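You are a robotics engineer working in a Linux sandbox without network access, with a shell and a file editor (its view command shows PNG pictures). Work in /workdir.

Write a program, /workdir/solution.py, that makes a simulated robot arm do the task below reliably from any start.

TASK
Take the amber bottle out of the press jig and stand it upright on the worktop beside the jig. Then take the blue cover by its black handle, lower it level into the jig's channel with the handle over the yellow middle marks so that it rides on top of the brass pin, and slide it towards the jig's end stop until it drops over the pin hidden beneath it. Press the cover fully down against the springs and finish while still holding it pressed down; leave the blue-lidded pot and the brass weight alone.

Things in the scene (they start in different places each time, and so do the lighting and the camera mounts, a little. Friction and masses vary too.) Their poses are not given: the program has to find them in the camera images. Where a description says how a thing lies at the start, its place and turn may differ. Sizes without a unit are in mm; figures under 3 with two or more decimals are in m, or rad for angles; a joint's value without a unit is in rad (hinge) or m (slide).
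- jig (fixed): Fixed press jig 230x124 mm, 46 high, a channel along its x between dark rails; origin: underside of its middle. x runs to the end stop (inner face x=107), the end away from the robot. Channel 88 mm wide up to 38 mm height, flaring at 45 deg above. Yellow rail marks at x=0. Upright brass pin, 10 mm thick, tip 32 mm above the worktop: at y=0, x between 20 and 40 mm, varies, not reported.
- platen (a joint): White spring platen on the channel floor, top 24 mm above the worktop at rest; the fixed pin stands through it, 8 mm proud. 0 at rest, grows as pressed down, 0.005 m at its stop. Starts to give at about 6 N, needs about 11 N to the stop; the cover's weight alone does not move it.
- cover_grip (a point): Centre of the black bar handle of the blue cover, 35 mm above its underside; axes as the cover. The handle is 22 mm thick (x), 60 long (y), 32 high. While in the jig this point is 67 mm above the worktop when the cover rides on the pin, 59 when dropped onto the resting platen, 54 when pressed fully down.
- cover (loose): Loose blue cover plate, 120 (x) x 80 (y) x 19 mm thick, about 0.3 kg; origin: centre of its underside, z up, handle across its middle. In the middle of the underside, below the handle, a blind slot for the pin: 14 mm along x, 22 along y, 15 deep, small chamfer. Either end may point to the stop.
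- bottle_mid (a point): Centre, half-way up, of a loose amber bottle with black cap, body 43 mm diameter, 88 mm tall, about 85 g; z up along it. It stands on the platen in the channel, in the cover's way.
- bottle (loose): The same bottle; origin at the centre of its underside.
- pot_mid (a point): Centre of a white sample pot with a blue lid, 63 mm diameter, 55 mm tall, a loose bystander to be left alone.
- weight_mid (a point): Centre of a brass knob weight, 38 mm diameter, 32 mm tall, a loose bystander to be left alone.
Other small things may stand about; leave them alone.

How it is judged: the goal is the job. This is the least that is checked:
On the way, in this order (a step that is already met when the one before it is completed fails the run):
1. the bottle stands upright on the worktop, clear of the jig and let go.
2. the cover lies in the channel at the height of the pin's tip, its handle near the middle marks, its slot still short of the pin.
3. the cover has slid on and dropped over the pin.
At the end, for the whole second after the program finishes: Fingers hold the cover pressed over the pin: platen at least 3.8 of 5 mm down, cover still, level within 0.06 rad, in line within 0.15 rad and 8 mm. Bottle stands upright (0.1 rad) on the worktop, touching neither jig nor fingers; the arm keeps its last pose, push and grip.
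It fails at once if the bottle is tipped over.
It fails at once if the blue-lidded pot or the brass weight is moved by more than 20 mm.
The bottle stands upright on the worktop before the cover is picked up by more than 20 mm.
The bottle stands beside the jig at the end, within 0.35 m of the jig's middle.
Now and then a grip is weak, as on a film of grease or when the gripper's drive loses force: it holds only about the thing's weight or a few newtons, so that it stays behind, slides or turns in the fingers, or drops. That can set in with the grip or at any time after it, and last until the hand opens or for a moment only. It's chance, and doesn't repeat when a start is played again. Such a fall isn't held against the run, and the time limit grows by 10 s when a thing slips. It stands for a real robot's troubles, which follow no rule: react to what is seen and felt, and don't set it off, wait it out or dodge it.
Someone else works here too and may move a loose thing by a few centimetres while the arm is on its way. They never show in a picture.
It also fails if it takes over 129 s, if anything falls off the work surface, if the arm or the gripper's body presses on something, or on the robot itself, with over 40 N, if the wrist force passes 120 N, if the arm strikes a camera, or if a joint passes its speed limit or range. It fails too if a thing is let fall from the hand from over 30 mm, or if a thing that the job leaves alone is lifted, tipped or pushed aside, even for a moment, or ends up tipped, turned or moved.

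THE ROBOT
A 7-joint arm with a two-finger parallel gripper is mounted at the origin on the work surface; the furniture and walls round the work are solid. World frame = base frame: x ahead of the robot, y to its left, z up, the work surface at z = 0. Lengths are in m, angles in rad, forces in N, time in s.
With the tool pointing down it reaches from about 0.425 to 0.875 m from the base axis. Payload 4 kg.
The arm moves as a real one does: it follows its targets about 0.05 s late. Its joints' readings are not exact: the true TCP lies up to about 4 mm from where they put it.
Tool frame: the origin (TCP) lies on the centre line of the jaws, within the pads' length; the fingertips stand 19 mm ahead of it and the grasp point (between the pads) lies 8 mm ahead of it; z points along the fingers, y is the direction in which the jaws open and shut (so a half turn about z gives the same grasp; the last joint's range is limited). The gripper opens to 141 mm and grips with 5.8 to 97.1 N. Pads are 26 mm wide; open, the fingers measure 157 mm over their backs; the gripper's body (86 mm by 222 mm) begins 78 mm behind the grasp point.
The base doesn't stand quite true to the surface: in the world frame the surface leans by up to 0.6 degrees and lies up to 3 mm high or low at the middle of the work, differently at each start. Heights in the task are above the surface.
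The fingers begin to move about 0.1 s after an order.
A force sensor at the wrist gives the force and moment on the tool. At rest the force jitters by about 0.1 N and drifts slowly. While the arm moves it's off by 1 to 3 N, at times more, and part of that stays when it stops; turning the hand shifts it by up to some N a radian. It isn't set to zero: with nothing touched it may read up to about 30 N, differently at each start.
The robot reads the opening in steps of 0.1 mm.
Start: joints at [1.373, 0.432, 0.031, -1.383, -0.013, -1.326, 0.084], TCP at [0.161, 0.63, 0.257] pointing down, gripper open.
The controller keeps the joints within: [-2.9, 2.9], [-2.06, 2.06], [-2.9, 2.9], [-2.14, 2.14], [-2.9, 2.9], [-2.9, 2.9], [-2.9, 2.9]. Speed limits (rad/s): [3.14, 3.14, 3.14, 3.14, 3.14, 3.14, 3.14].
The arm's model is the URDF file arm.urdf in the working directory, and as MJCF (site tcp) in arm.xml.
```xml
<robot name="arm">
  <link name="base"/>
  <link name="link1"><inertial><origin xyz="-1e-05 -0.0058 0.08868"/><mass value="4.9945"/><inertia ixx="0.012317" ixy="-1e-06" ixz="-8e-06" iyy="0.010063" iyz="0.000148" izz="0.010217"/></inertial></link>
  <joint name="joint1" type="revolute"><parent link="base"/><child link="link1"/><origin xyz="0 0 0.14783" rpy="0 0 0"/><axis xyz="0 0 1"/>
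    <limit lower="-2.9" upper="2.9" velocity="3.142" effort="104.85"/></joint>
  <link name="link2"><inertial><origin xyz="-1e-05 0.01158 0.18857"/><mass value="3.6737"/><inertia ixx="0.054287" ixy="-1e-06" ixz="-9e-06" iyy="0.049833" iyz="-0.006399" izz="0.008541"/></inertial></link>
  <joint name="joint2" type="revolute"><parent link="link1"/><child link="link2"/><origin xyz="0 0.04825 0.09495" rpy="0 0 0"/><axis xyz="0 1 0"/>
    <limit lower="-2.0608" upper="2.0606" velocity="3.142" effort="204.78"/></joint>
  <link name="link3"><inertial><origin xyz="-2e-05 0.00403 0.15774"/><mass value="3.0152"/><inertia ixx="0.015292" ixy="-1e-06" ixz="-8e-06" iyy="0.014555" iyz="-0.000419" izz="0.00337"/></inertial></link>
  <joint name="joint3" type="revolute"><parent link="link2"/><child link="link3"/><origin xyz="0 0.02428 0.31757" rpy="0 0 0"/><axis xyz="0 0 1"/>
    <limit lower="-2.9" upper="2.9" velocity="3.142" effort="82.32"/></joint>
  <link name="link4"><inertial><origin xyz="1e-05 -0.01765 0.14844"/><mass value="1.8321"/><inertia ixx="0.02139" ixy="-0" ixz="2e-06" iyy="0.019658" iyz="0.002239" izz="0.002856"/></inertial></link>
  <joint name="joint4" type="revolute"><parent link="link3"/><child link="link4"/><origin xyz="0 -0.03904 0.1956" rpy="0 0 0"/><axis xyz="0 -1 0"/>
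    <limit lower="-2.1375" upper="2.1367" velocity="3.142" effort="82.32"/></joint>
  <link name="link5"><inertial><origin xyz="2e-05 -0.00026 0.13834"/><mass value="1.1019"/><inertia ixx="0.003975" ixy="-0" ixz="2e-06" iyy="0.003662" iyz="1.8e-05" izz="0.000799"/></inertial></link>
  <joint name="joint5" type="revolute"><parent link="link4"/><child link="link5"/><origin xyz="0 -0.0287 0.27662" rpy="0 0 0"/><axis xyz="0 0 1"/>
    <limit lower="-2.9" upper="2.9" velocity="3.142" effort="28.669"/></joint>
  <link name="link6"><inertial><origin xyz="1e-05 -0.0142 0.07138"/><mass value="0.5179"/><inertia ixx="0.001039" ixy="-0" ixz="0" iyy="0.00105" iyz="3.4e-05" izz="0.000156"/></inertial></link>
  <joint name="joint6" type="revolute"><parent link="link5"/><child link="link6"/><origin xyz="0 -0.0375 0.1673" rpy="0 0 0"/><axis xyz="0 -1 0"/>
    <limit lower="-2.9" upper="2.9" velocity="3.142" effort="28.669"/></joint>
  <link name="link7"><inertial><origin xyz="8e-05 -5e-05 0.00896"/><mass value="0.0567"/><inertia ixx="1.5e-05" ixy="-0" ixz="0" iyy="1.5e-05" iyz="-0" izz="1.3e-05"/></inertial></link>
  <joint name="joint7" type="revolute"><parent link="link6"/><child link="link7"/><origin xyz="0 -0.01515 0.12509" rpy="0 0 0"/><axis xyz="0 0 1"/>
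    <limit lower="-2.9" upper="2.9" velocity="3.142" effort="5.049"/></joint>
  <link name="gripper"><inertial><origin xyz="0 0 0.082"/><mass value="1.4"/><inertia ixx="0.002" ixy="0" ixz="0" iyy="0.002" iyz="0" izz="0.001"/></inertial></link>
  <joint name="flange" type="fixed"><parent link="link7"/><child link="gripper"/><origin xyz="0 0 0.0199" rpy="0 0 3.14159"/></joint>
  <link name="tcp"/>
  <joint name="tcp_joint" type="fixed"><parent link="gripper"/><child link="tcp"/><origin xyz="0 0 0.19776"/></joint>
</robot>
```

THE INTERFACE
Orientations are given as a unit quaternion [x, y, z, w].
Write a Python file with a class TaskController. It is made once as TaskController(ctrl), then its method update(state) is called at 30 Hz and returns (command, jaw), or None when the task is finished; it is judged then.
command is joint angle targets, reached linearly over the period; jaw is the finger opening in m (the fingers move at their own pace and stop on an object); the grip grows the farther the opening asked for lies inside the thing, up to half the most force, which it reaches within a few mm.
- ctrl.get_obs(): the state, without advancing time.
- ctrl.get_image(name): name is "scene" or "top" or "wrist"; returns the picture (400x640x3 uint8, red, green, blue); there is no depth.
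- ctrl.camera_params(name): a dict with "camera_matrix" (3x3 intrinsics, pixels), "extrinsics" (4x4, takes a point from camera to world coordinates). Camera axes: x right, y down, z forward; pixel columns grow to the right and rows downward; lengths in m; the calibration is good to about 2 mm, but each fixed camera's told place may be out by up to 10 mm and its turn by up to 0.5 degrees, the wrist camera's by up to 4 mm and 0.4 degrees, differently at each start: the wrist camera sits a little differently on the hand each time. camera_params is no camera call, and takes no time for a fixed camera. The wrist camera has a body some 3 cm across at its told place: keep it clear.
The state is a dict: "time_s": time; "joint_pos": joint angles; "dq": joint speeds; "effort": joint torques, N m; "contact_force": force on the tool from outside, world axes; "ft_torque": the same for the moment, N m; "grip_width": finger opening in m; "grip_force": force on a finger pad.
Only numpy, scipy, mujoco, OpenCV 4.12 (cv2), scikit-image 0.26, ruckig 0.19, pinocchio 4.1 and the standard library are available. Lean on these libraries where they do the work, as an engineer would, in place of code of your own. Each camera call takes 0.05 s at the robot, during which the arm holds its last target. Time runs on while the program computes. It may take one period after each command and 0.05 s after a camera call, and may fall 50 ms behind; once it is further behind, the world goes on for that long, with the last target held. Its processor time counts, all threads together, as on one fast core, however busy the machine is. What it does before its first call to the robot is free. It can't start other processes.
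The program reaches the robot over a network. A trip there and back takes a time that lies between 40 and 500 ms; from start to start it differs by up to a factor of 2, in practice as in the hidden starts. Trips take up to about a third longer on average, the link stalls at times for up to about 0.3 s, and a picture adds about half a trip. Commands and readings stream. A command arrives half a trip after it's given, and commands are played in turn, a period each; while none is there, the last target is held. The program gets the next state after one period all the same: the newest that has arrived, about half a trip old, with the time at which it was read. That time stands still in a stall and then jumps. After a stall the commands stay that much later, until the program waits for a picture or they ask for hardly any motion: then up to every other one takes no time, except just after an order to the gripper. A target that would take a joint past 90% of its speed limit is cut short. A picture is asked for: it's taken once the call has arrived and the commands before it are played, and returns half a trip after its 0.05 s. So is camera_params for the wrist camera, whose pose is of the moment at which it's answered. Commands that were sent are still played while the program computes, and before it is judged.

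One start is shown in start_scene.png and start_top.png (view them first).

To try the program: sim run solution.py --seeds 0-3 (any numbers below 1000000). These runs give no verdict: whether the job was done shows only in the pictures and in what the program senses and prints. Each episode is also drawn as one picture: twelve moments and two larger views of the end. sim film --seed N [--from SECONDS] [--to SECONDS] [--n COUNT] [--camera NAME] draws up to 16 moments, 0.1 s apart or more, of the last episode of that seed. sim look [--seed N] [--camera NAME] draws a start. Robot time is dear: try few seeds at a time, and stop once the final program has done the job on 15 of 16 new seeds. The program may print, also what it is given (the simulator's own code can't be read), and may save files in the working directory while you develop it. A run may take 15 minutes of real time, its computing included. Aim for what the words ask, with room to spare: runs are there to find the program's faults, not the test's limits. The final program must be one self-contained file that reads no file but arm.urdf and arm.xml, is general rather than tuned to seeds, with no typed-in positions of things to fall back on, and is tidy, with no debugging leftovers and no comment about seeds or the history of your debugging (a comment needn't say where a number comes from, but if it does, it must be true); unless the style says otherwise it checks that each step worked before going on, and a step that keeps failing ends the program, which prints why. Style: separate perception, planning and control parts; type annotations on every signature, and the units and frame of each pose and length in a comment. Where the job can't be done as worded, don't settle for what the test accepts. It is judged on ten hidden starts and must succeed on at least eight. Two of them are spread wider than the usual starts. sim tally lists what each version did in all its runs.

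View /workdir/start_scene.png

View /workdir/start_top.png

```bash
cd /workdir; ls -la; cat arm.xml; sim --help; sim run --help; sim look --help; sim film --help; nproc
```

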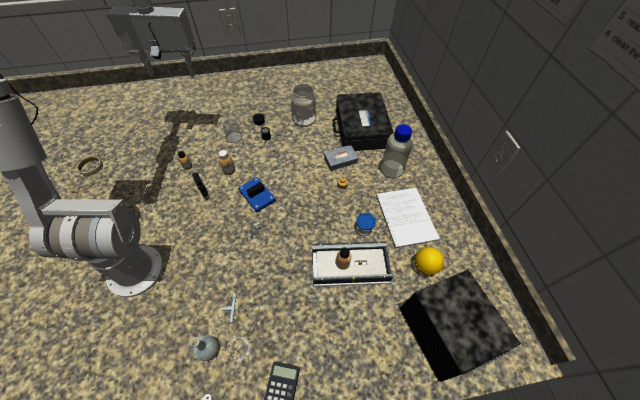

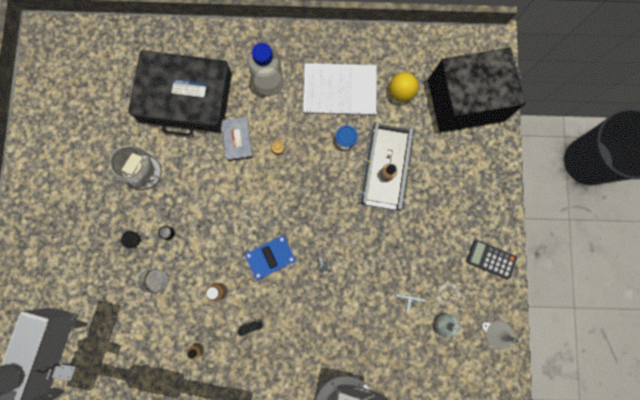

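```text
total 920
drwxr-xr-x  3 agent agent   4096 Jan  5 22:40 .
drwxr-xr-x 23 root  root    4096 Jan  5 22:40 ..
-rw-r--r--  1 agent agent   3473 Jan  1  1970 arm.urdf
-rw-r--r--  1 agent agent   2415 Jan  1  1970 arm.xml
drwxr-xr-x  2 agent agent   4096 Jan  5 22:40 pics
-rw-r--r--  1 agent agent 466646 Jan  1  1970 start_scene.png
-rw-r--r--  1 agent agent 452848 Jan  1  1970 start_top.png
<mujoco model="arm">
  <compiler angle="radian" eulerseq="XYZ"/>
  <worldbody>
    <body name="link1" pos="0 0 0.14783" euler="0 0 0">
      <joint name="joint1" axis="0 0 1" range="-2.9 2.9" armature="0.595"/>
      <inertial pos="-1e-05 -0.0058 0.08868" mass="4.9945" fullinertia="0.012317 0.010063 0.010217 -1e-06 -8e-06 0.000148"/>
      <body name="link2" pos="0 0.04825 0.09495" euler="0 0 0">
        <joint name="joint2" axis="0 1 0" range="-2.0608 2.0606" armature="1.11"/>
        <inertial pos="-1e-05 0.01158 0.18857" mass="3.6737" fullinertia="0.054287 0.049833 0.008541 -1e-06 -9e-06 -0.006399"/>
        <body name="link3" pos="0 0.02428 0.31757" euler="0 0 0">
          <joint name="joint3" axis="0 0 1" range="-2.9 2.9" armature="0.304"/>
          <inertial pos="-2e-05 0.00403 0.15774" mass="3.0152" fullinertia="0.015292 0.014555 0.00337 -1e-06 -8e-06 -0.000419"/>
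          <body name="link4" pos="0 -0.03904 0.1956" euler="0 0 0">
            <joint name="joint4" axis="0 -1 0" range="-2.1375 2.1367" armature="0.303"/>
            <inertial pos="1e-05 -0.01765 0.14844" mass="1.8321" fullinertia="0.02139 0.019658 0.002856 -0 2e-06 0.002239"/>
            <body name="link5" pos="0 -0.0287 0.27662" euler="0 0 0">
              <joint name="joint5" axis="0 0 1" range="-2.9 2.9" armature="0.0449"/>
              <inertial pos="2e-05 -0.00026 0.13834" mass="1.1019" fullinertia="0.003975 0.003662 0.000799 -0 2e-06 1.8e-05"/>
              <body name="link6" pos="0 -0.0375 0.1673" euler="0 0 0">
                <joint name="joint6" axis="0 -1 0" range="-2.9 2.9" armature="0.0439"/>
                <inertial pos="1e-05 -0.0142 0.07138" mass="0.5179" fullinertia="0.001039 0.00105 0.000156 -0 0 3.4e-05"/>
                <body name="link7" pos="0 -0.01515 0.12509" euler="0 0 0">
                  <joint name="joint7" axis="0 0 1" range="-2.9 2.9" armature="0.00638"/>
                  <inertial pos="8e-05 -5e-05 0.00896" mass="0.0567" fullinertia="1.5e-05 1.5e-05 1.3e-05 -0 0 -0"/>
                  <body name="gripper" pos="0 0 0.0199" euler="0 0 3.14159">
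                    <inertial pos="0 0 0.082" mass="1.4" diaginertia="0.002 0.002 0.001"/>
                    <site name="tcp" pos="0 0 0.19776"/>
                  </body>
                </body>
              </body>
            </body>
          </body>
        </body>
      </body>
    </body>
  </worldbody>
</mujoco>usage: sim [-h] {run,look,film,tally} ...

positional arguments:
  {run,look,film,tally}

options:
  -h, --help            show this help message and exit
usage: sim run [-h] [--seeds SEEDS] [--film] program

positional arguments:
  program

options:
  -h, --help     show this help message and exit
  --seeds SEEDS
  --film
usage: sim look [-h] [--seed SEED] [--camera CAMERA]

options:
  -h, --help       show this help message and exit
  --seed SEED
  --camera CAMERA
usage: sim film [-h] [--seed SEED] [--from START] [--to STOP] [--n N]
                [--camera CAMERA]

options:
  -h, --help       show this help message and exit
  --seed SEED
  --from START
  --to STOP
  --n N
  --camera CAMERA
4
```

```bash
cd /workdir; for s in 1 2 3 4 5 6; do sim look --seed $s --camera top; done; sim look --seed 1 --camera wrist; sim look --seed 1; ls pics; sim tally
```

```text
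picture: /workdir/pics/look_1.png
picture: /workdir/pics/look_2.png
picture: /workdir/pics/look_3.png
picture: /workdir/pics/look_4.png
picture: /workdir/pics/look_5.png
picture: /workdir/pics/look_6.png
picture: /workdir/pics/look_7.png
picture: /workdir/pics/look_8.png
look_1.png
look_2.png
look_3.png
look_4.png
look_5.png
look_6.png
look_7.png
look_8.png
no runs yet
```

```bash
cd /workdir; python3 -c "
import cv2,numpy as np
I=[cv2.imread(f'pics/look_{i}.png') for i in range(1,9)]
print([i.shape for i in I])
cv2.imwrite('m.png',np.vstack([np.hstack(I[i:i+2]) for i in range(0,8,2)]))"
```

View /workdir/m.png

```text
[(400, 640, 3), (400, 640, 3), (400, 640, 3), (400, 640, 3), (400, 640, 3), (400, 640, 3), (400, 640, 3), (400, 640, 3)]
```

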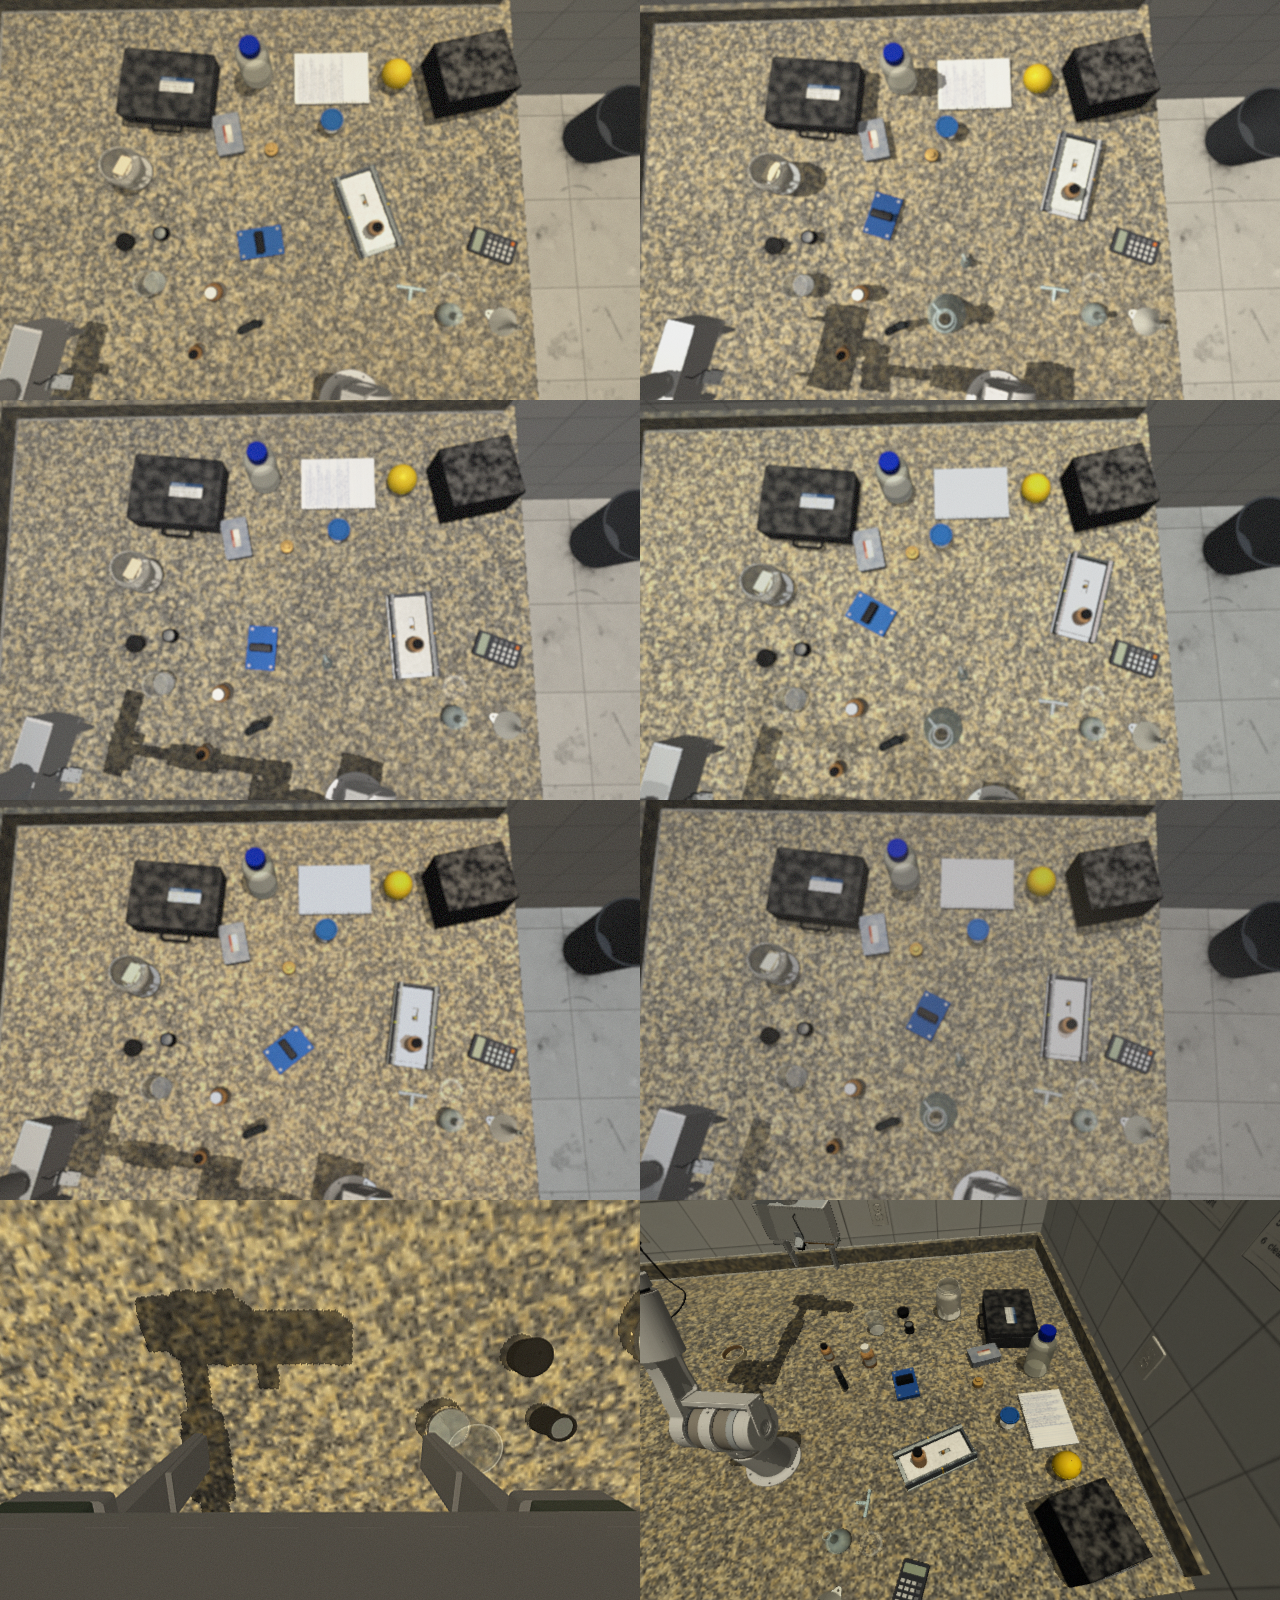

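```bash
cd /workdir; mkdir -p dev data; cat > dev/p0.py <<'E'
import numpy as np, pickle, time, os
np.set_printoptions(precision=4,suppress=True)
class TaskController:
    def __init__(s,c):
        s.c=c; s.n=0
        d={}
        print(c.get_obs(), os.getcwd())
        for n in ['top','scene','wrist']:
            d[n]=(c.get_image(n),c.camera_params(n)); print(n,d[n][1],c.get_obs()['time_s'])
        d['obs']=c.get_obs()
        pickle.dump(d,open('data/p0_%d.pkl'%(int(d['top'][0].sum())%100000),'wb'))
    def update(s,st):
        s.n+=1
        if s.n==1: s.q=np.array(st['joint_pos'])
        print(round(st['time_s'],3),st['grip_width'],st['grip_force'],st['contact_force'],st['joint_pos'])
        if s.n>25: return None
        return s.q,0.05
E
sim run dev/p0.py --seeds 0; ls data; sim tally
```

```text
seed 0: ran (4.51 s)
  peaks (forces smoothed over 0.04 s; joint_speed as a share of its limit): {'wrist_N': 0.89, 'joint_speed': 0.02}
  printed:
    {'time_s': 0.0, 'joint_pos': array([ 1.3714,  0.4325,  0.0342, -1.3883, -0.0132, -1.3236,  0.0856]), 'dq': array([-0.0038, -0.002 , -0.0032, -0.0003,  0.0016,  0.0056,  0.0005]), 'effort': array([ -0.0331, -44.4944,  -2.179 ,  14.7995,  -1.6224,  -0.1118,
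             0.0041]), 'contact_force': array([  9.2643,  18.1133, -30.3593]), 'ft_torque': array([ 0.4749, -0.5713, -0.1972]), 'grip_force': 0.0, 'grip_width': 0.140484} /workdir
    top {'camera_matrix': array([[495.9724,   0.    , 317.2624],
           [  0.    , 495.9724, 191.2362],
           [  0.    ,   0.    ,   1.    ]]), 'extrinsics': array([[-0.0002, -0.9886,  0.1508,  0.3821],
           [-1.    ,  0.0008,  0.0037,  0.0948],
           [-0.0037, -0.1508, -0.9886,  1.3741],
           [ 0.    ,  0.    ,  0.    ,  1.    ]])} 0.4083
    scene {'camera_matrix': array([[312.9125,   0.    , 316.676 ],
           [  0.    , 312.9125, 201.6636],
           [  0.    ,   0.    ,   1.    ]]), 'extrinsics': array([[ 0.9927, -0.1112,  0.0461,  0.5024],
           [-0.1185, -0.8358,  0.536 , -0.4644],
           [-0.0211, -0.5376, -0.8429,  0.9194],
           [ 0.    ,  0.    ,  0.    ,  1.    ]])} 1.0167
    wrist {'camera_matrix': array([[320.7375,   0.    , 318.3499],
           [  0.    , 320.7375, 203.823 ],
           [  0.    ,   0.    ,   1.    ]]), 'extrinsics': array([[ 0.9687, -0.2389, -0.068 ,  0.1825],
           [-0.2484, -0.9326, -0.2619,  0.7116],
           [-0.0008,  0.2706, -0.9627,  0.4319],
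           [ 0.    ,  0.    ,  0.    ,  1.    ]])} 1.975
    1.975 0.140484 0.0 [  9.296   18.0371 -30.4101] [ 1.3714  0.4325  0.0342 -1.3883 -0.0133 -1.3235  0.0856]
    2.025 0.140484 0.0 [  9.256   18.1895 -30.4193] [ 1.3714  0.4325  0.0342 -1.3883 -0.0133 -1.3235  0.0856]
    2.05 0.140484 0.0 [  9.3043  18.045  -30.478 ] [ 1.3714  0.4325  0.0342 -1.3883 -0.0133 -1.3235  0.0856]
    2.083 0.140484 0.0 [  9.2944  18.0274 -30.3533] [ 1.3714  0.4325  0.0342 -1.3883 -0.0133 -1.3235  0.0856]
    2.125 0.140484 0.0 [  9.2584  18.1064 -30.4479] [ 1.3714  0.4325  0.0342 -1.3883 -0.0133 -1.3235  0.0856]
    2.158 0.140484 0.0 [  9.2515  18.1943 -30.4148] [ 1.3714  0.4325  0.0342 -1.3883 -0.0133 -1.3236  0.0856]
    2.183 0.140484 0.0 [  9.2472  18.212  -30.3643] [ 1.3714  0.4325  0.0342 -1.3883 -0.0133 -1.3235  0.0856]
    2.217 0.140484 0.0 [  9.2815  18.1396 -30.438 ] [ 1.3714  0.4325  0.0342 -1.3883 -0.0133 -1.3236  0.0856]
    2.258 0.140484 0.0 [  9.3437  18.137  -30.4771] [ 1.3714  0.4325  0.0342 -1.3883 -0.0133 -1.3235  0.0856]
    2.275 0.140484 0.0 [  9.3033  18.2571 -30.4402] [ 1.3714  0.4325  0.0342 -1.3883 -0.0133 -1.3235  0.0856]
    2.325 0.140484 0.0 [  9.3277  18.0724 -30.4856] [ 1.3714  0.4325  0.0342 -1.3883 -0.0133 -1.3235  0.0856]
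    2.358 0.140484 0.0 [  9.3114  18.2628 -30.4603] [ 1.3714  0.4325  0.0342 -1.3883 -0.0133 -1.3236  0.0856]
    2.383 0.140484 0.0 [  9.3321  18.1411 -30.4813] [ 1.3714  0.4325  0.0342 -1.3883 -0.0133 -1.3236  0.0856]
    2.425 0.140484 0.0 [  9.7911  18.9612 -29.2553] [ 1.3711  0.4324  0.0346 -1.3887 -0.0135 -1.3233  0.0856]
    2.458 0.140484 0.0 [  9.0021  17.9224 -31.1135] [ 1.3707  0.4323  0.0352 -1.3902 -0.0135 -1.3233  0.0859]
    2.492 0.139932 0.0 [  8.8554  17.7596 -31.7048] [ 1.3707  0.4325  0.0353 -1.3906 -0.0134 -1.3241  0.086 ]
    2.517 0.13827599999999998 0.0 [  9.026   17.6558 -30.7237] [ 1.3708  0.4323  0.0353 -1.3905 -0.0135 -1.3244  0.086 ]
    2.533 0.13662 0.0 [  8.7034  17.9266 -29.5812] [ 1.3707  0.4322  0.0352 -1.3903 -0.0136 -1.3242  0.086 ]
    2.592 0.129582 0.0 [  9.2498  18.5436 -30.5659] [ 1.3707  0.4323  0.0353 -1.3904 -0.0135 -1.3229  0.086 ]
    2.625 0.125166 0.0 [  9.4099  17.6469 -30.6981] [ 1.3708  0.4322  0.0353 -1.3905 -0.0135 -1.3231  0.086 ]
    2.658 0.120474 0.0 [  9.6259  18.9047 -30.2375] [ 1.3708  0.4321  0.0353 -1.3904 -0.0135 -1.3228  0.086 ]
    2.683 0.11702399999999999 0.0 [  9.4159  18.3761 -30.6788] [ 1.3708  0.4322  0.0353 -1.3905 -0.0135 -1.3228  0.086 ]
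    2.717 0.112332 0.0 [  9.4273  18.423  -31.055 ] [ 1.3708  0.4323  0.0353 -1.3905 -0.0134 -1.3229  0.086 ]
    2.75 0.10764 0.0 [  9.3892  18.3969 -30.587 ] [ 1.3708  0.4322  0.0353 -1.3904 -0.0135 -1.3229  0.086 ]
    2.775 0.10405199999999999 0.0 [  9.4316  18.1254 -30.441 ] [ 1.3708  0.4322  0.0353 -1.3904 -0.0135 -1.3229  0.086 ]
    2.817 0.098118 0.0 [  9.3998  18.0207 -30.785 ] [ 1.3708  0.4322  0.0353 -1.3905 -0.0135 -1.3229  0.086 ]
seed 0 drawn, picture: /workdir/pics/film_1_0.png
1 run
p0_56663.pkl
version 1, dev/p0.py: 1 runs, on seeds 0; peak wrist force 1 N, highest fall 0 mm, largest shift of a thing to be left alone 0 mm
The program as it stands hasn't run.
```

```bash
cd /workdir; cat > dev/a.py <<'E'
import pickle,numpy as np,mujoco,cv2
np.set_printoptions(precision=4,suppress=True)
d=pickle.load(open('data/p0_56663.pkl','rb'))
m=mujoco.MjModel.from_xml_path('arm.xml');D=mujoco.MjData(m)
D.qpos[:]=d['obs']['joint_pos'];mujoco.mj_kinematics(m,D)
T=np.eye(4);T[:3,:3]=D.site_xmat[0].reshape(3,3);T[:3,3]=D.site_xpos[0]
print(T);print(np.linalg.inv(T)@d['wrist'][1]['extrinsics'])
o=[]
for n in ['top','scene']:
    im,p=d[n];K=p['camera_matrix'];E=np.linalg.inv(p['extrinsics'])
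    X,Y=np.meshgrid(np.arange(0.15,1.0,.001),np.arange(.55,-.45,-.001))
    P=np.stack([X,Y,0*X+.02],-1)@E[:3,:3].T+E[:3,3];u=P@K.T;u=(u[...,:2]/u[...,2:]).astype('f')
    o.append(cv2.remap(im,u,None,cv2.INTER_CUBIC)[...,::-1])
cv2.imwrite('m.png',np.hstack(o))
E
python3 dev/a.py
```

View /workdir/m.png

```text
[[ 0.2481  0.9687 -0.0018  0.1601]
 [ 0.9687 -0.2481 -0.0022  0.6288]
 [-0.0026 -0.0012 -1.      0.2552]
 [ 0.      0.      0.      1.    ]]
[[-0.0003 -0.9634 -0.2681  0.0854]
 [ 1.     -0.0004  0.0003  0.0009]
 [-0.0004 -0.2681  0.9634 -0.1769]
 [ 0.      0.      0.      1.    ]]
```

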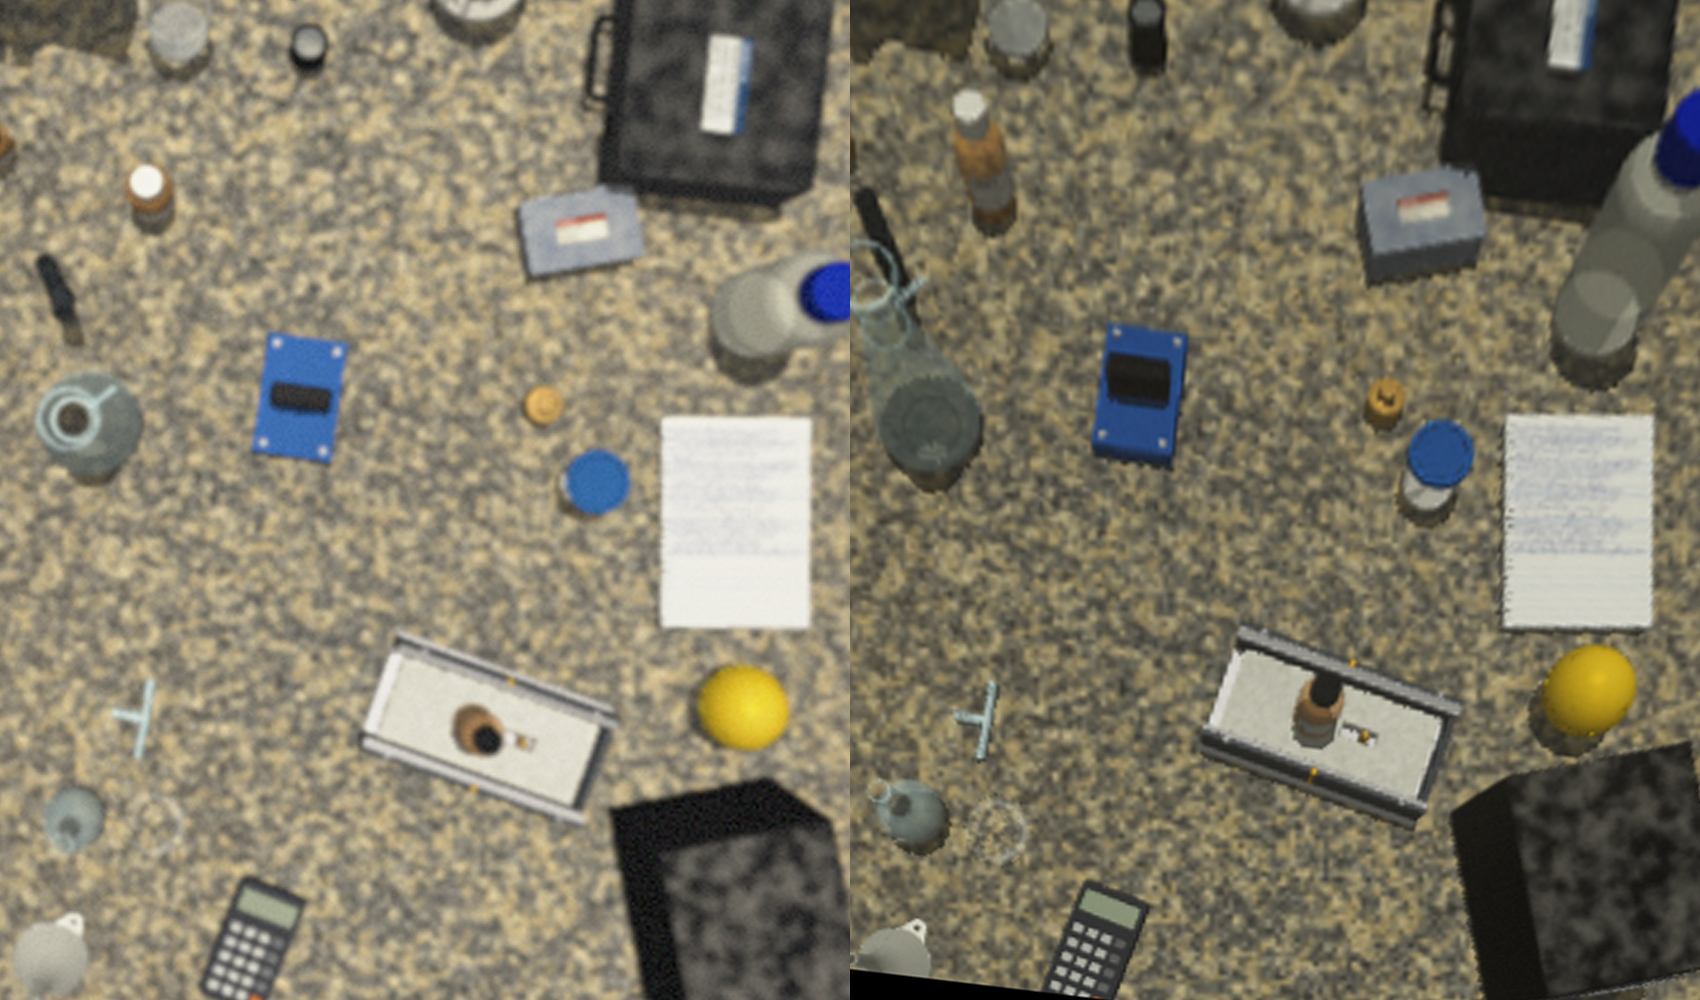

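```bash
cd /workdir; cat > dev/core.py <<'E'
import numpy as np, mujoco, pickle
from scipy.spatial.transform import Rotation as Rot
np.set_printoptions(precision=4,suppress=True,linewidth=200)
M=mujoco.MjModel.from_xml_path('arm.xml');D=mujoco.MjData(M)
LIM=np.array([2.9,2.06,2.9,2.14,2.9,2.9,2.9])-0.04
def fk(q):
    D.qpos[:]=q;mujoco.mj_kinematics(M,D)
    T=np.eye(4);T[:3,:3]=D.site_xmat[0].reshape(3,3);T[:3,3]=D.site_xpos[0];return T
def ik(T,q):
    q=q.copy();J=np.zeros((6,7))
    for i in range(30):
        C=fk(q);e=np.r_[T[:3,3]-C[:3,3],Rot.from_matrix(T[:3,:3]@C[:3,:3].T).as_rotvec()]
        if abs(e).max()<1e-6:break
        mujoco.mj_comPos(M,D);mujoco.mj_jacSite(M,D,J[:3],J[3:],0)
        W=np.array([1,1,.02,1,1,1,1.])
        q+=W*(J.T@np.linalg.solve((J*W)@J.T+1e-6*np.eye(6),e));q=np.clip(q,-LIM,LIM)
    return q
def down(x,y,z,a):
    T=np.eye(4);c,s=np.cos(a),np.sin(a);T[:3,:3]=[[c,s,0],[s,-c,0],[0,0,-1]];T[:3,3]=x,y,z;return T
class Base:
    def __init__(s,c):
        s.c=c;s.st=c.get_obs();s.q=np.array(s.st['joint_pos']);s.jaw=.141;s.g=s.run();s.log=[];s.pics=[]
    def update(s,st):
        s.st=st
        try: next(s.g)
        except StopIteration:
            pickle.dump((s.log,s.pics),open(s.out,'wb'));return None
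        s.log.append((st,s.q.copy(),s.jaw));return s.q,s.jaw
    def move(s,T,t):
        A=fk(s.q);r=Rot.from_matrix(T[:3,:3]@A[:3,:3].T).as_rotvec();n=int(t*30)
        for i in range(1,n+1):
            u=i/n;u=u**3*(10-15*u+6*u*u);B=np.eye(4);B[:3,:3]=Rot.from_rotvec(r*u).as_matrix()@A[:3,:3];B[:3,3]=A[:3,3]*(1-u)+u*T[:3,3]
            s.q=ik(B,s.q);yield
    def wait(s,t):
        for i in range(int(t*30)):yield
    def pic(s,n='wrist'):
        yield from s.wait(.3)
        im=s.c.get_image(n);o=s.c.get_obs();p=s.c.camera_params(n);o2=s.c.get_obs();s.pics.append((im,p,o2))
        print(o['time_s'],s.q,'dq',o['joint_pos']-s.q,'dp',(fk(o['joint_pos'])-fk(s.q))[:3,3],(fk(o2['joint_pos'])-fk(s.q))[:3,3],o2['contact_force'],o2['grip_width'],o2['grip_force'])
        H=np.linalg.inv(fk(o2['joint_pos']))@p['extrinsics'];print('   he',H[:3,3],Rot.from_matrix(H[:3,:3]).as_rotvec())
E
cat dev/core.py > dev/p1.py; cat >> dev/p1.py <<'E'
class TaskController(Base):
    out='data/p1.pkl'
    def run(s):
        yield from s.pic()
        yield from s.move(down(.5,.152,.25,-.14),2.5)
        yield from s.move(down(.45,.152,.12,-.14),1.5); yield from s.pic()
        yield from s.move(down(.45,.152,.08,-.14),1.); yield from s.pic()
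        yield from s.move(down(.5,.152,.2,-.14),1.)
        a=-.36+np.pi/2
        yield from s.move(down(.638,-.178,.16,a),2.5); yield from s.pic()
        yield from s.move(down(.638,-.178,.16,a-1.57),1.5); yield from s.pic()
        yield from s.move(down(.638,-.178,.16,a-3.14),1.5); yield from s.pic()
        yield from s.move(down(.638,-.178,.16,a-1.57),1.5)
        yield from s.move(down(.67,-.09,.14,a),1.5); yield from s.pic()
        s.jaw=.022
        yield from s.wait(1.5); yield from s.pic()
E
sim run dev/p1.py --seeds 0; python3 -c "
import pickle,cv2,numpy as np
l,p=pickle.load(open('data/p1.pkl','rb'));I=[x[0][...,::-1] for x in p]
cv2.imwrite('m.png',np.vstack([np.hstack(I[i:i+2]) for i in range(0,8,2)]))"
```

View /workdir/m.png

```text
seed 0: ran (27.65 s)
  peaks (forces smoothed over 0.04 s; joint_speed as a share of its limit): {'wrist_N': 3.29, 'joint_speed': 0.62}
  printed:
    0.7 [ 1.3714  0.4325  0.0342 -1.3883 -0.0132 -1.3236  0.0856] dq [-0.0006 -0.0003  0.0011 -0.0021 -0.0002  0.0006  0.0004] dp [-0.0003 -0.0006 -0.0007] [-0.0002 -0.0002 -0.0003] [  9.2419  18.286  -30.4301] 0.140484 0.0
       he [ 0.0854  0.0009 -0.1769] [-0.2133 -0.2128  1.5607]
    6.0083 [ 0.4154  0.246   0.0131 -2.0002 -0.0041 -0.8954  0.5707] dq [-0.      0.      0.      0.0002  0.0001  0.0001  0.    ] dp [0.0001 0.0001 0.0001] [-0.  0. -0.] [  9.9661  17.5135 -30.4433] 0.140484 0.0
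       he [ 0.0854  0.0009 -0.1769] [-0.2133 -0.2128  1.5607]
    8.3 [ 0.4156  0.3031  0.0131 -2.0393 -0.0055 -0.7992  0.572 ] dq [ 0.0001  0.0001  0.     -0.     -0.      0.0001 -0.    ] dp [ 0.      0.0001 -0.0001] [ 0.      0.     -0.0001] [  9.9011  17.5488 -30.4248] 0.140484 0.0
       he [ 0.0854  0.0009 -0.1769] [-0.2133 -0.2128  1.5607]
    13.075 [-0.2127  0.5207  0.0194 -1.4789 -0.0106 -1.1421 -1.4023] dq [ 0.0048  0.      0.0003 -0.0001  0.0002 -0.     -0.0007] dp [ 0.0009  0.0033 -0.0001] [ 0.0009  0.0033 -0.    ] [  9.137  18.128 -30.155] 0.140484 0.0
       he [ 0.0854  0.0009 -0.1769] [-0.2133 -0.2127  1.5606]
    15.9 [-0.204   0.523   0.0063 -1.4762 -0.0035 -1.1424  0.1621] dq [ 0.0006  0.      0.0001  0.0002 -0.0002 -0.0001  0.0007] dp [0.0002 0.0004 0.0001] [ 0.0001 -0.0001  0.0001] [  9.8243  17.5235 -30.4081] 0.140484 0.0
       he [ 0.0854  0.0009 -0.1769] [-0.2133 -0.2128  1.5607]
    18.6833 [-0.1952  0.5253 -0.0068 -1.4735  0.0037 -1.1428  1.7266] dq [ 0.     -0.     -0.     -0.     -0.     -0.0001  0.0001] dp [-0.0001  0.     -0.    ] [-0.      0.0001  0.    ] [  8.8952  16.7372 -30.1859] 0.140484 0.0
       he [ 0.0854  0.0009 -0.1769] [-0.2133 -0.2128  1.5606]
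    22.9833 [-0.0761  0.5614  0.0205 -1.461  -0.0121 -1.1193 -1.2643] dq [ 0.     -0.      0.0001 -0.0001  0.     -0.0001 -0.0007] dp [-0.0001  0.0001 -0.    ] [ 0.      0.0001 -0.    ] [  9.3595  18.2628 -30.2723] 0.140484 0.0
       he [ 0.0854  0.0009 -0.1769] [-0.2133 -0.2128  1.5607]
    25.775 [-0.0761  0.5614  0.0205 -1.461  -0.0121 -1.1193 -1.2643] dq [ 0.0001  0.      0.0001 -0.      0.     -0.     -0.    ] dp [ 0.      0.0001 -0.    ] [ 0.      0.0001 -0.    ] [  9.2735  18.1132 -30.3857] 0.021942 0.0
       he [ 0.0854  0.0009 -0.1769] [-0.2133 -0.2127  1.5607]
seed 0 drawn, picture: /workdir/pics/film_2_0.png
1 run
```

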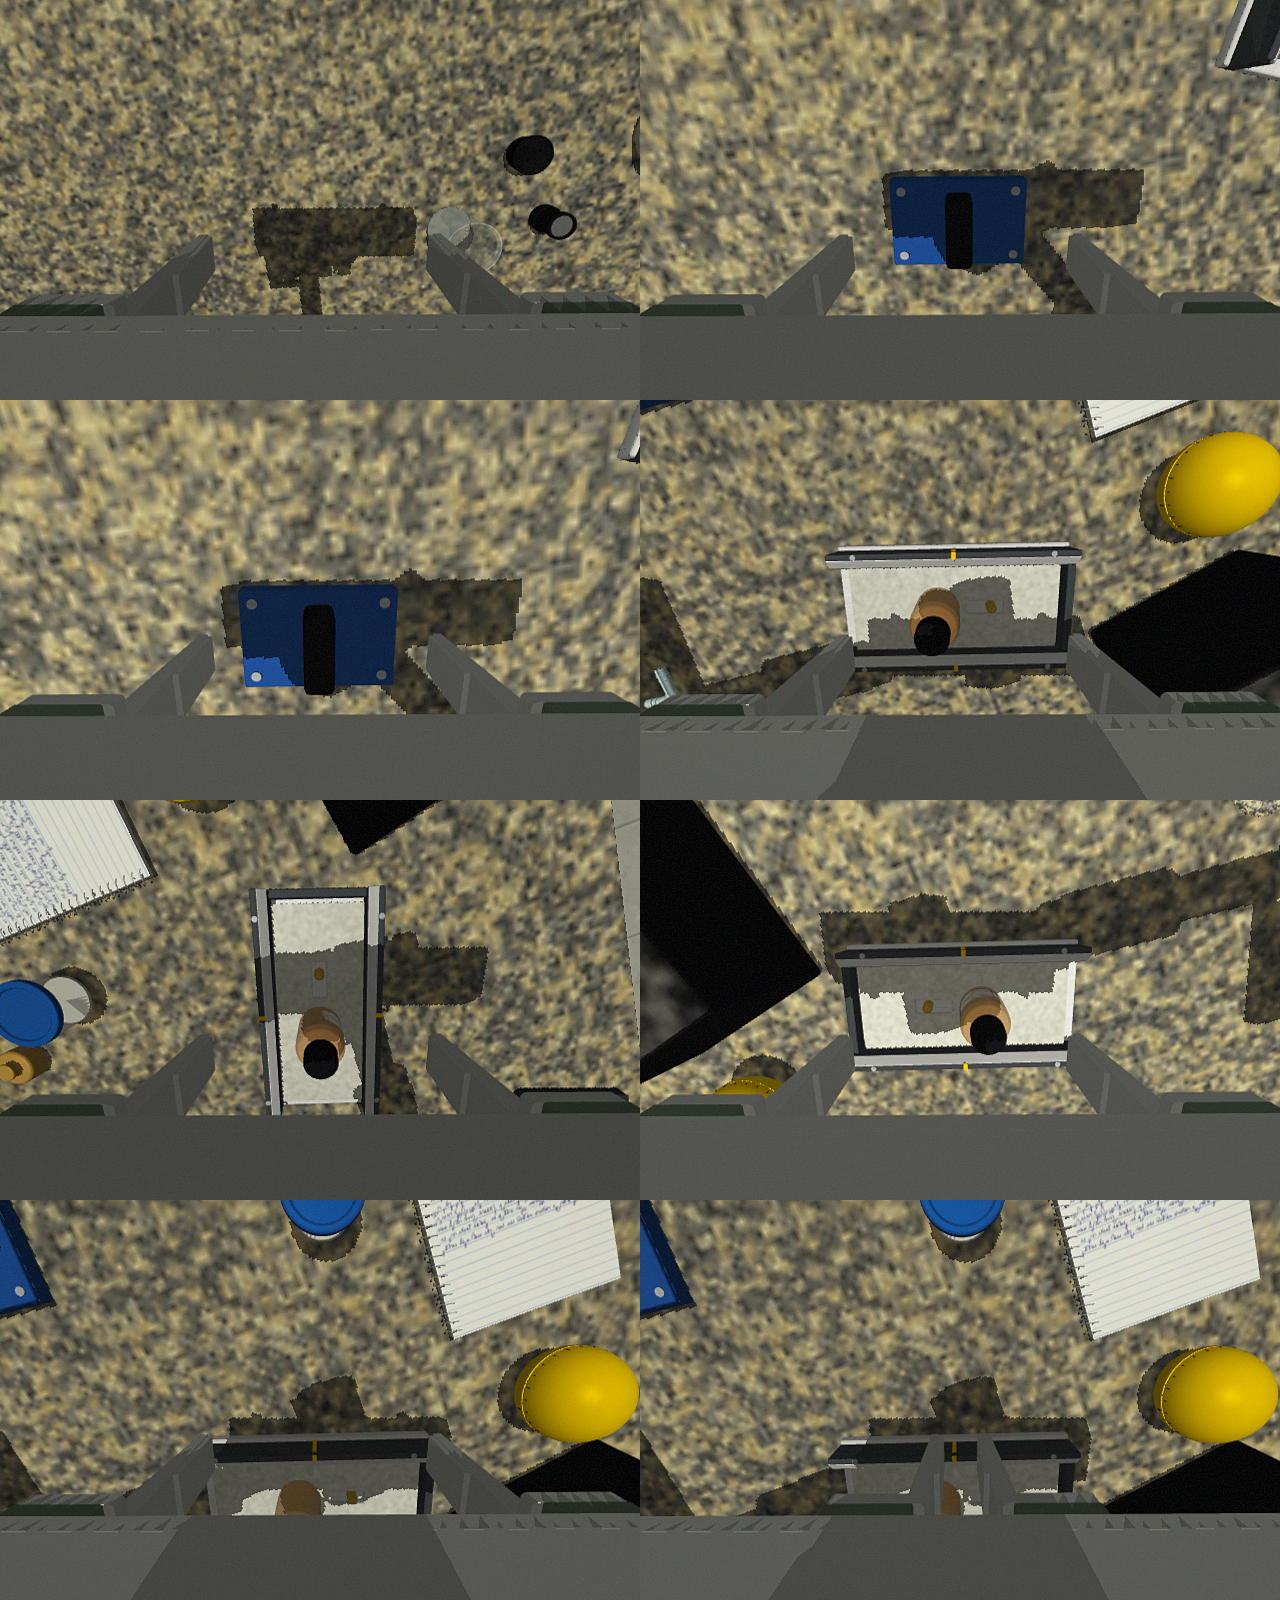

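```bash
cd /workdir; cat > dev/a.py <<'E'
import sys;sys.path.insert(0,'dev')
from core import *
import cv2
l,p=pickle.load(open('data/p1.pkl','rb'));I=[x[0][...,::-1] for x in p]
g=lambda a:(255*(a/255.)**.7).astype('u1')
z=lambda a:cv2.resize(g(a),None,fx=5,fy=5,interpolation=cv2.INTER_CUBIC)
cv2.imwrite('m.png',np.vstack([z(I[3][135:285,175:465]),z(I[5][130:280,175:465])]))
for st,q,j in l[150:400:4]:
    print(round(st['time_s'],2),fk(q)[:3,3],fk(st['joint_pos'])[:3,3],st['contact_force'].round(1))
E
python3 dev/a.py; python3 -c "import matplotlib"
```

View /workdir/m.png

```text
6.77 [0.45   0.152  0.1049] [0.45   0.1519 0.12  ] [  9.9  17.4 -30.3]
6.9 [0.45   0.152  0.0951] [0.4499 0.1519 0.1198] [  9.6  17.4 -29.5]
7.04 [0.45   0.152  0.0865] [0.45   0.152  0.1163] [  9.8  17.1 -29.8]
7.17 [0.45   0.152  0.0814] [0.45   0.152  0.1096] [  9.9  18.3 -28.9]
7.29 [0.45  0.152 0.08 ] [0.4499 0.1519 0.1005] [  9.4  17.3 -30.6]
7.42 [0.45  0.152 0.08 ] [0.4498 0.1519 0.0908] [  9.2  17.8 -30.3]
7.57 [0.45  0.152 0.08 ] [0.4498 0.152  0.0832] [ 10.   17.8 -31. ]
8.71 [0.4501 0.152  0.0803] [0.45   0.1521 0.0799] [ 10.   17.5 -30.3]
8.83 [0.4529 0.152  0.087 ] [0.45   0.152  0.0799] [  9.9  17.6 -30.3]
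8.97 [0.4605 0.152  0.1052] [0.45   0.1521 0.0799] [  9.9  17.6 -30.3]
9.1 [0.4719 0.152  0.1325] [0.45   0.152  0.0799] [  9.9  17.7 -30.3]
9.24 [0.4841 0.152  0.1619] [0.4483 0.1511 0.0811] [  9.4  17.6 -31.9]
9.36 [0.4939 0.152  0.1854] [0.4526 0.1509 0.0926] [  9.7  18.1 -31. ]
9.45 [0.499  0.152  0.1977] [0.4602 0.1513 0.1084] [  9.7  17.7 -30. ]
9.62 [0.5   0.152 0.2  ] [0.4759 0.1516 0.1427] [ 11.6  17.4 -29.4]
9.77 [0.5002 0.1515 0.1999] [0.4886 0.1517 0.1704] [  9.4  18.  -31.7]
9.91 [0.5014 0.1486 0.1996] [0.4959 0.1514 0.1899] [  9.3  18.1 -30.2]
10.04 [0.5044 0.1415 0.1987] [0.4999 0.1516 0.1983] [  9.9  17.8 -30. ]
10.18 [0.5095 0.1293 0.1973] [0.4996 0.1514 0.199 ] [  9.7  17.9 -30.4]
10.29 [0.5168 0.1118 0.1951] [0.5003 0.15   0.1991] [  9.7  17.5 -30.3]
10.44 [0.5263 0.0891 0.1924] [0.5028 0.1439 0.1996] [  9.3  19.  -30.4]
10.57 [0.5376 0.0621 0.1891] [0.5064 0.1341 0.2001] [  9.5  17.3 -29.7]
10.7 [0.5503 0.0317 0.1854] [0.5129 0.1187 0.1987] [ 10.9  17.2 -28.7]
10.82 [ 0.5638 -0.0006  0.1815] [0.521  0.0994 0.1965] [  9.3  16.4 -30.7]
10.97 [ 0.5776 -0.0336  0.1775] [0.531  0.0744 0.1935] [ 10.1  19.1 -30.9]
11.09 [ 0.591  -0.0656  0.1736] [0.5423 0.0472 0.1902] [ 10.1  16.3 -30.8]
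11.23 [ 0.6034 -0.0952  0.17  ] [0.5563 0.0136 0.1862] [  8.8  19.6 -29.8]
11.38 [ 0.6143 -0.1212  0.1669] [ 0.5715 -0.0215  0.1819] [  9.6  16.9 -30.3]
11.49 [ 0.6232 -0.1427  0.1643] [ 0.5842 -0.0502  0.1785] [  9.4  18.7 -33.5]
11.64 [ 0.63   -0.1589  0.1623] [ 0.5986 -0.0855  0.1743] [  9.9  16.7 -27.8]
11.78 [ 0.6345 -0.1697  0.161 ] [ 0.6098 -0.1144  0.171 ] [  9.3  16.8 -29.5]
11.91 [ 0.637  -0.1757  0.1603] [ 0.6175 -0.14    0.1685] [ 10.1  16.4 -29.1]
12.04 [ 0.6379 -0.1778  0.16  ] [ 0.625  -0.1569  0.1661] [  9.1  17.7 -31. ]
12.18 [ 0.638 -0.178  0.16 ] [ 0.6314 -0.1712  0.1645] [  9.7  17.8 -30.9]
12.31 [ 0.638 -0.178  0.16 ] [ 0.6347 -0.1791  0.1635] [  9.5  17.6 -30.2]
12.43 [ 0.638 -0.178  0.16 ] [ 0.6366 -0.1809  0.1621] [  9.1  18.2 -30.2]
13.57 [ 0.638 -0.178  0.16 ] [ 0.6389 -0.1747  0.16  ] [  9.2  18.1 -30.4]
13.71 [ 0.638 -0.178  0.16 ] [ 0.6389 -0.1747  0.1599] [  9.1  18.  -30.3]
13.83 [ 0.638 -0.178  0.16 ] [ 0.6389 -0.1747  0.16  ] [  9.1  18.1 -30.3]
13.97 [ 0.638 -0.178  0.16 ] [ 0.6389 -0.1747  0.1599] [  8.9  18.1 -29.9]
14.11 [ 0.638 -0.178  0.16 ] [ 0.6391 -0.1747  0.1601] [  9.4  18.3 -29.8]
14.24 [ 0.638 -0.178  0.16 ] [ 0.6391 -0.1748  0.1602] [  9.1  18.  -30.6]
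14.38 [ 0.638 -0.178  0.16 ] [ 0.6393 -0.1748  0.1602] [  9.9  16.9 -29.8]
14.51 [ 0.638 -0.178  0.16 ] [ 0.6392 -0.1753  0.16  ] [  9.7  18.2 -28.9]
14.64 [ 0.638 -0.178  0.16 ] [ 0.6392 -0.1757  0.16  ] [  9.7  17.4 -30.5]
14.78 [ 0.638 -0.178  0.16 ] [ 0.6392 -0.1757  0.16  ] [  9.8  17.8 -29.1]
14.91 [ 0.638 -0.178  0.16 ] [ 0.6392 -0.1757  0.16  ] [  8.8  16.6 -31.3]
15.05 [ 0.638 -0.178  0.16 ] [ 0.6392 -0.1757  0.16  ] [  9.2  16.8 -29.7]
15.18 [ 0.638 -0.178  0.16 ] [ 0.6392 -0.1757  0.16  ] [  9.6  17.7 -30.1]
16.31 [ 0.638 -0.178  0.16 ] [ 0.6381 -0.1781  0.1601] [  9.7  17.3 -30.4]
16.4 [ 0.638 -0.178  0.16 ] [ 0.6381 -0.1781  0.1601] [  9.7  17.4 -30.4]
16.55 [ 0.638 -0.178  0.16 ] [ 0.6381 -0.1781  0.1601] [  9.7  17.6 -30.3]
16.71 [ 0.638 -0.178  0.16 ] [ 0.6381 -0.1781  0.1601] [  9.8  17.5 -30.3]
16.83 [ 0.638 -0.178  0.16 ] [ 0.6381 -0.1781  0.1601] [  9.9  17.6 -30.4]
16.96 [ 0.638 -0.178  0.16 ] [ 0.638  -0.1783  0.1601] [  9.6  16.7 -30.5]
17.11 [ 0.638 -0.178  0.16 ] [ 0.6377 -0.1788  0.1601] [  9.8  17.7 -28.7]
17.23 [ 0.638 -0.178  0.16 ] [ 0.6374 -0.1793  0.1599] [ 10.2  16.5 -30.7]
17.37 [ 0.638 -0.178  0.16 ] [ 0.6372 -0.1794  0.1597] [  9.6  16.9 -31. ]
17.51 [ 0.638 -0.178  0.16 ] [ 0.6369 -0.1794  0.1595] [  9.3  17.7 -31.8]
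17.63 [ 0.638 -0.178  0.16 ] [ 0.637  -0.1794  0.1595] [  9.5  18.3 -31.2]
17.77 [ 0.638 -0.178  0.16 ] [ 0.6371 -0.1794  0.1596] [  8.6  17.  -30.9]
17.88 [ 0.638 -0.178  0.16 ] [ 0.6371 -0.1794  0.1595] [  9.5  17.5 -30.5]
18.03 [ 0.638 -0.178  0.16 ] [ 0.6371 -0.1794  0.1596] [  8.7  16.9 -30.2]
Traceback (most recent call last):
  File "<string>", line 1, in <module>
    import matplotlib
ModuleNotFoundError: No module named 'matplotlib'
```

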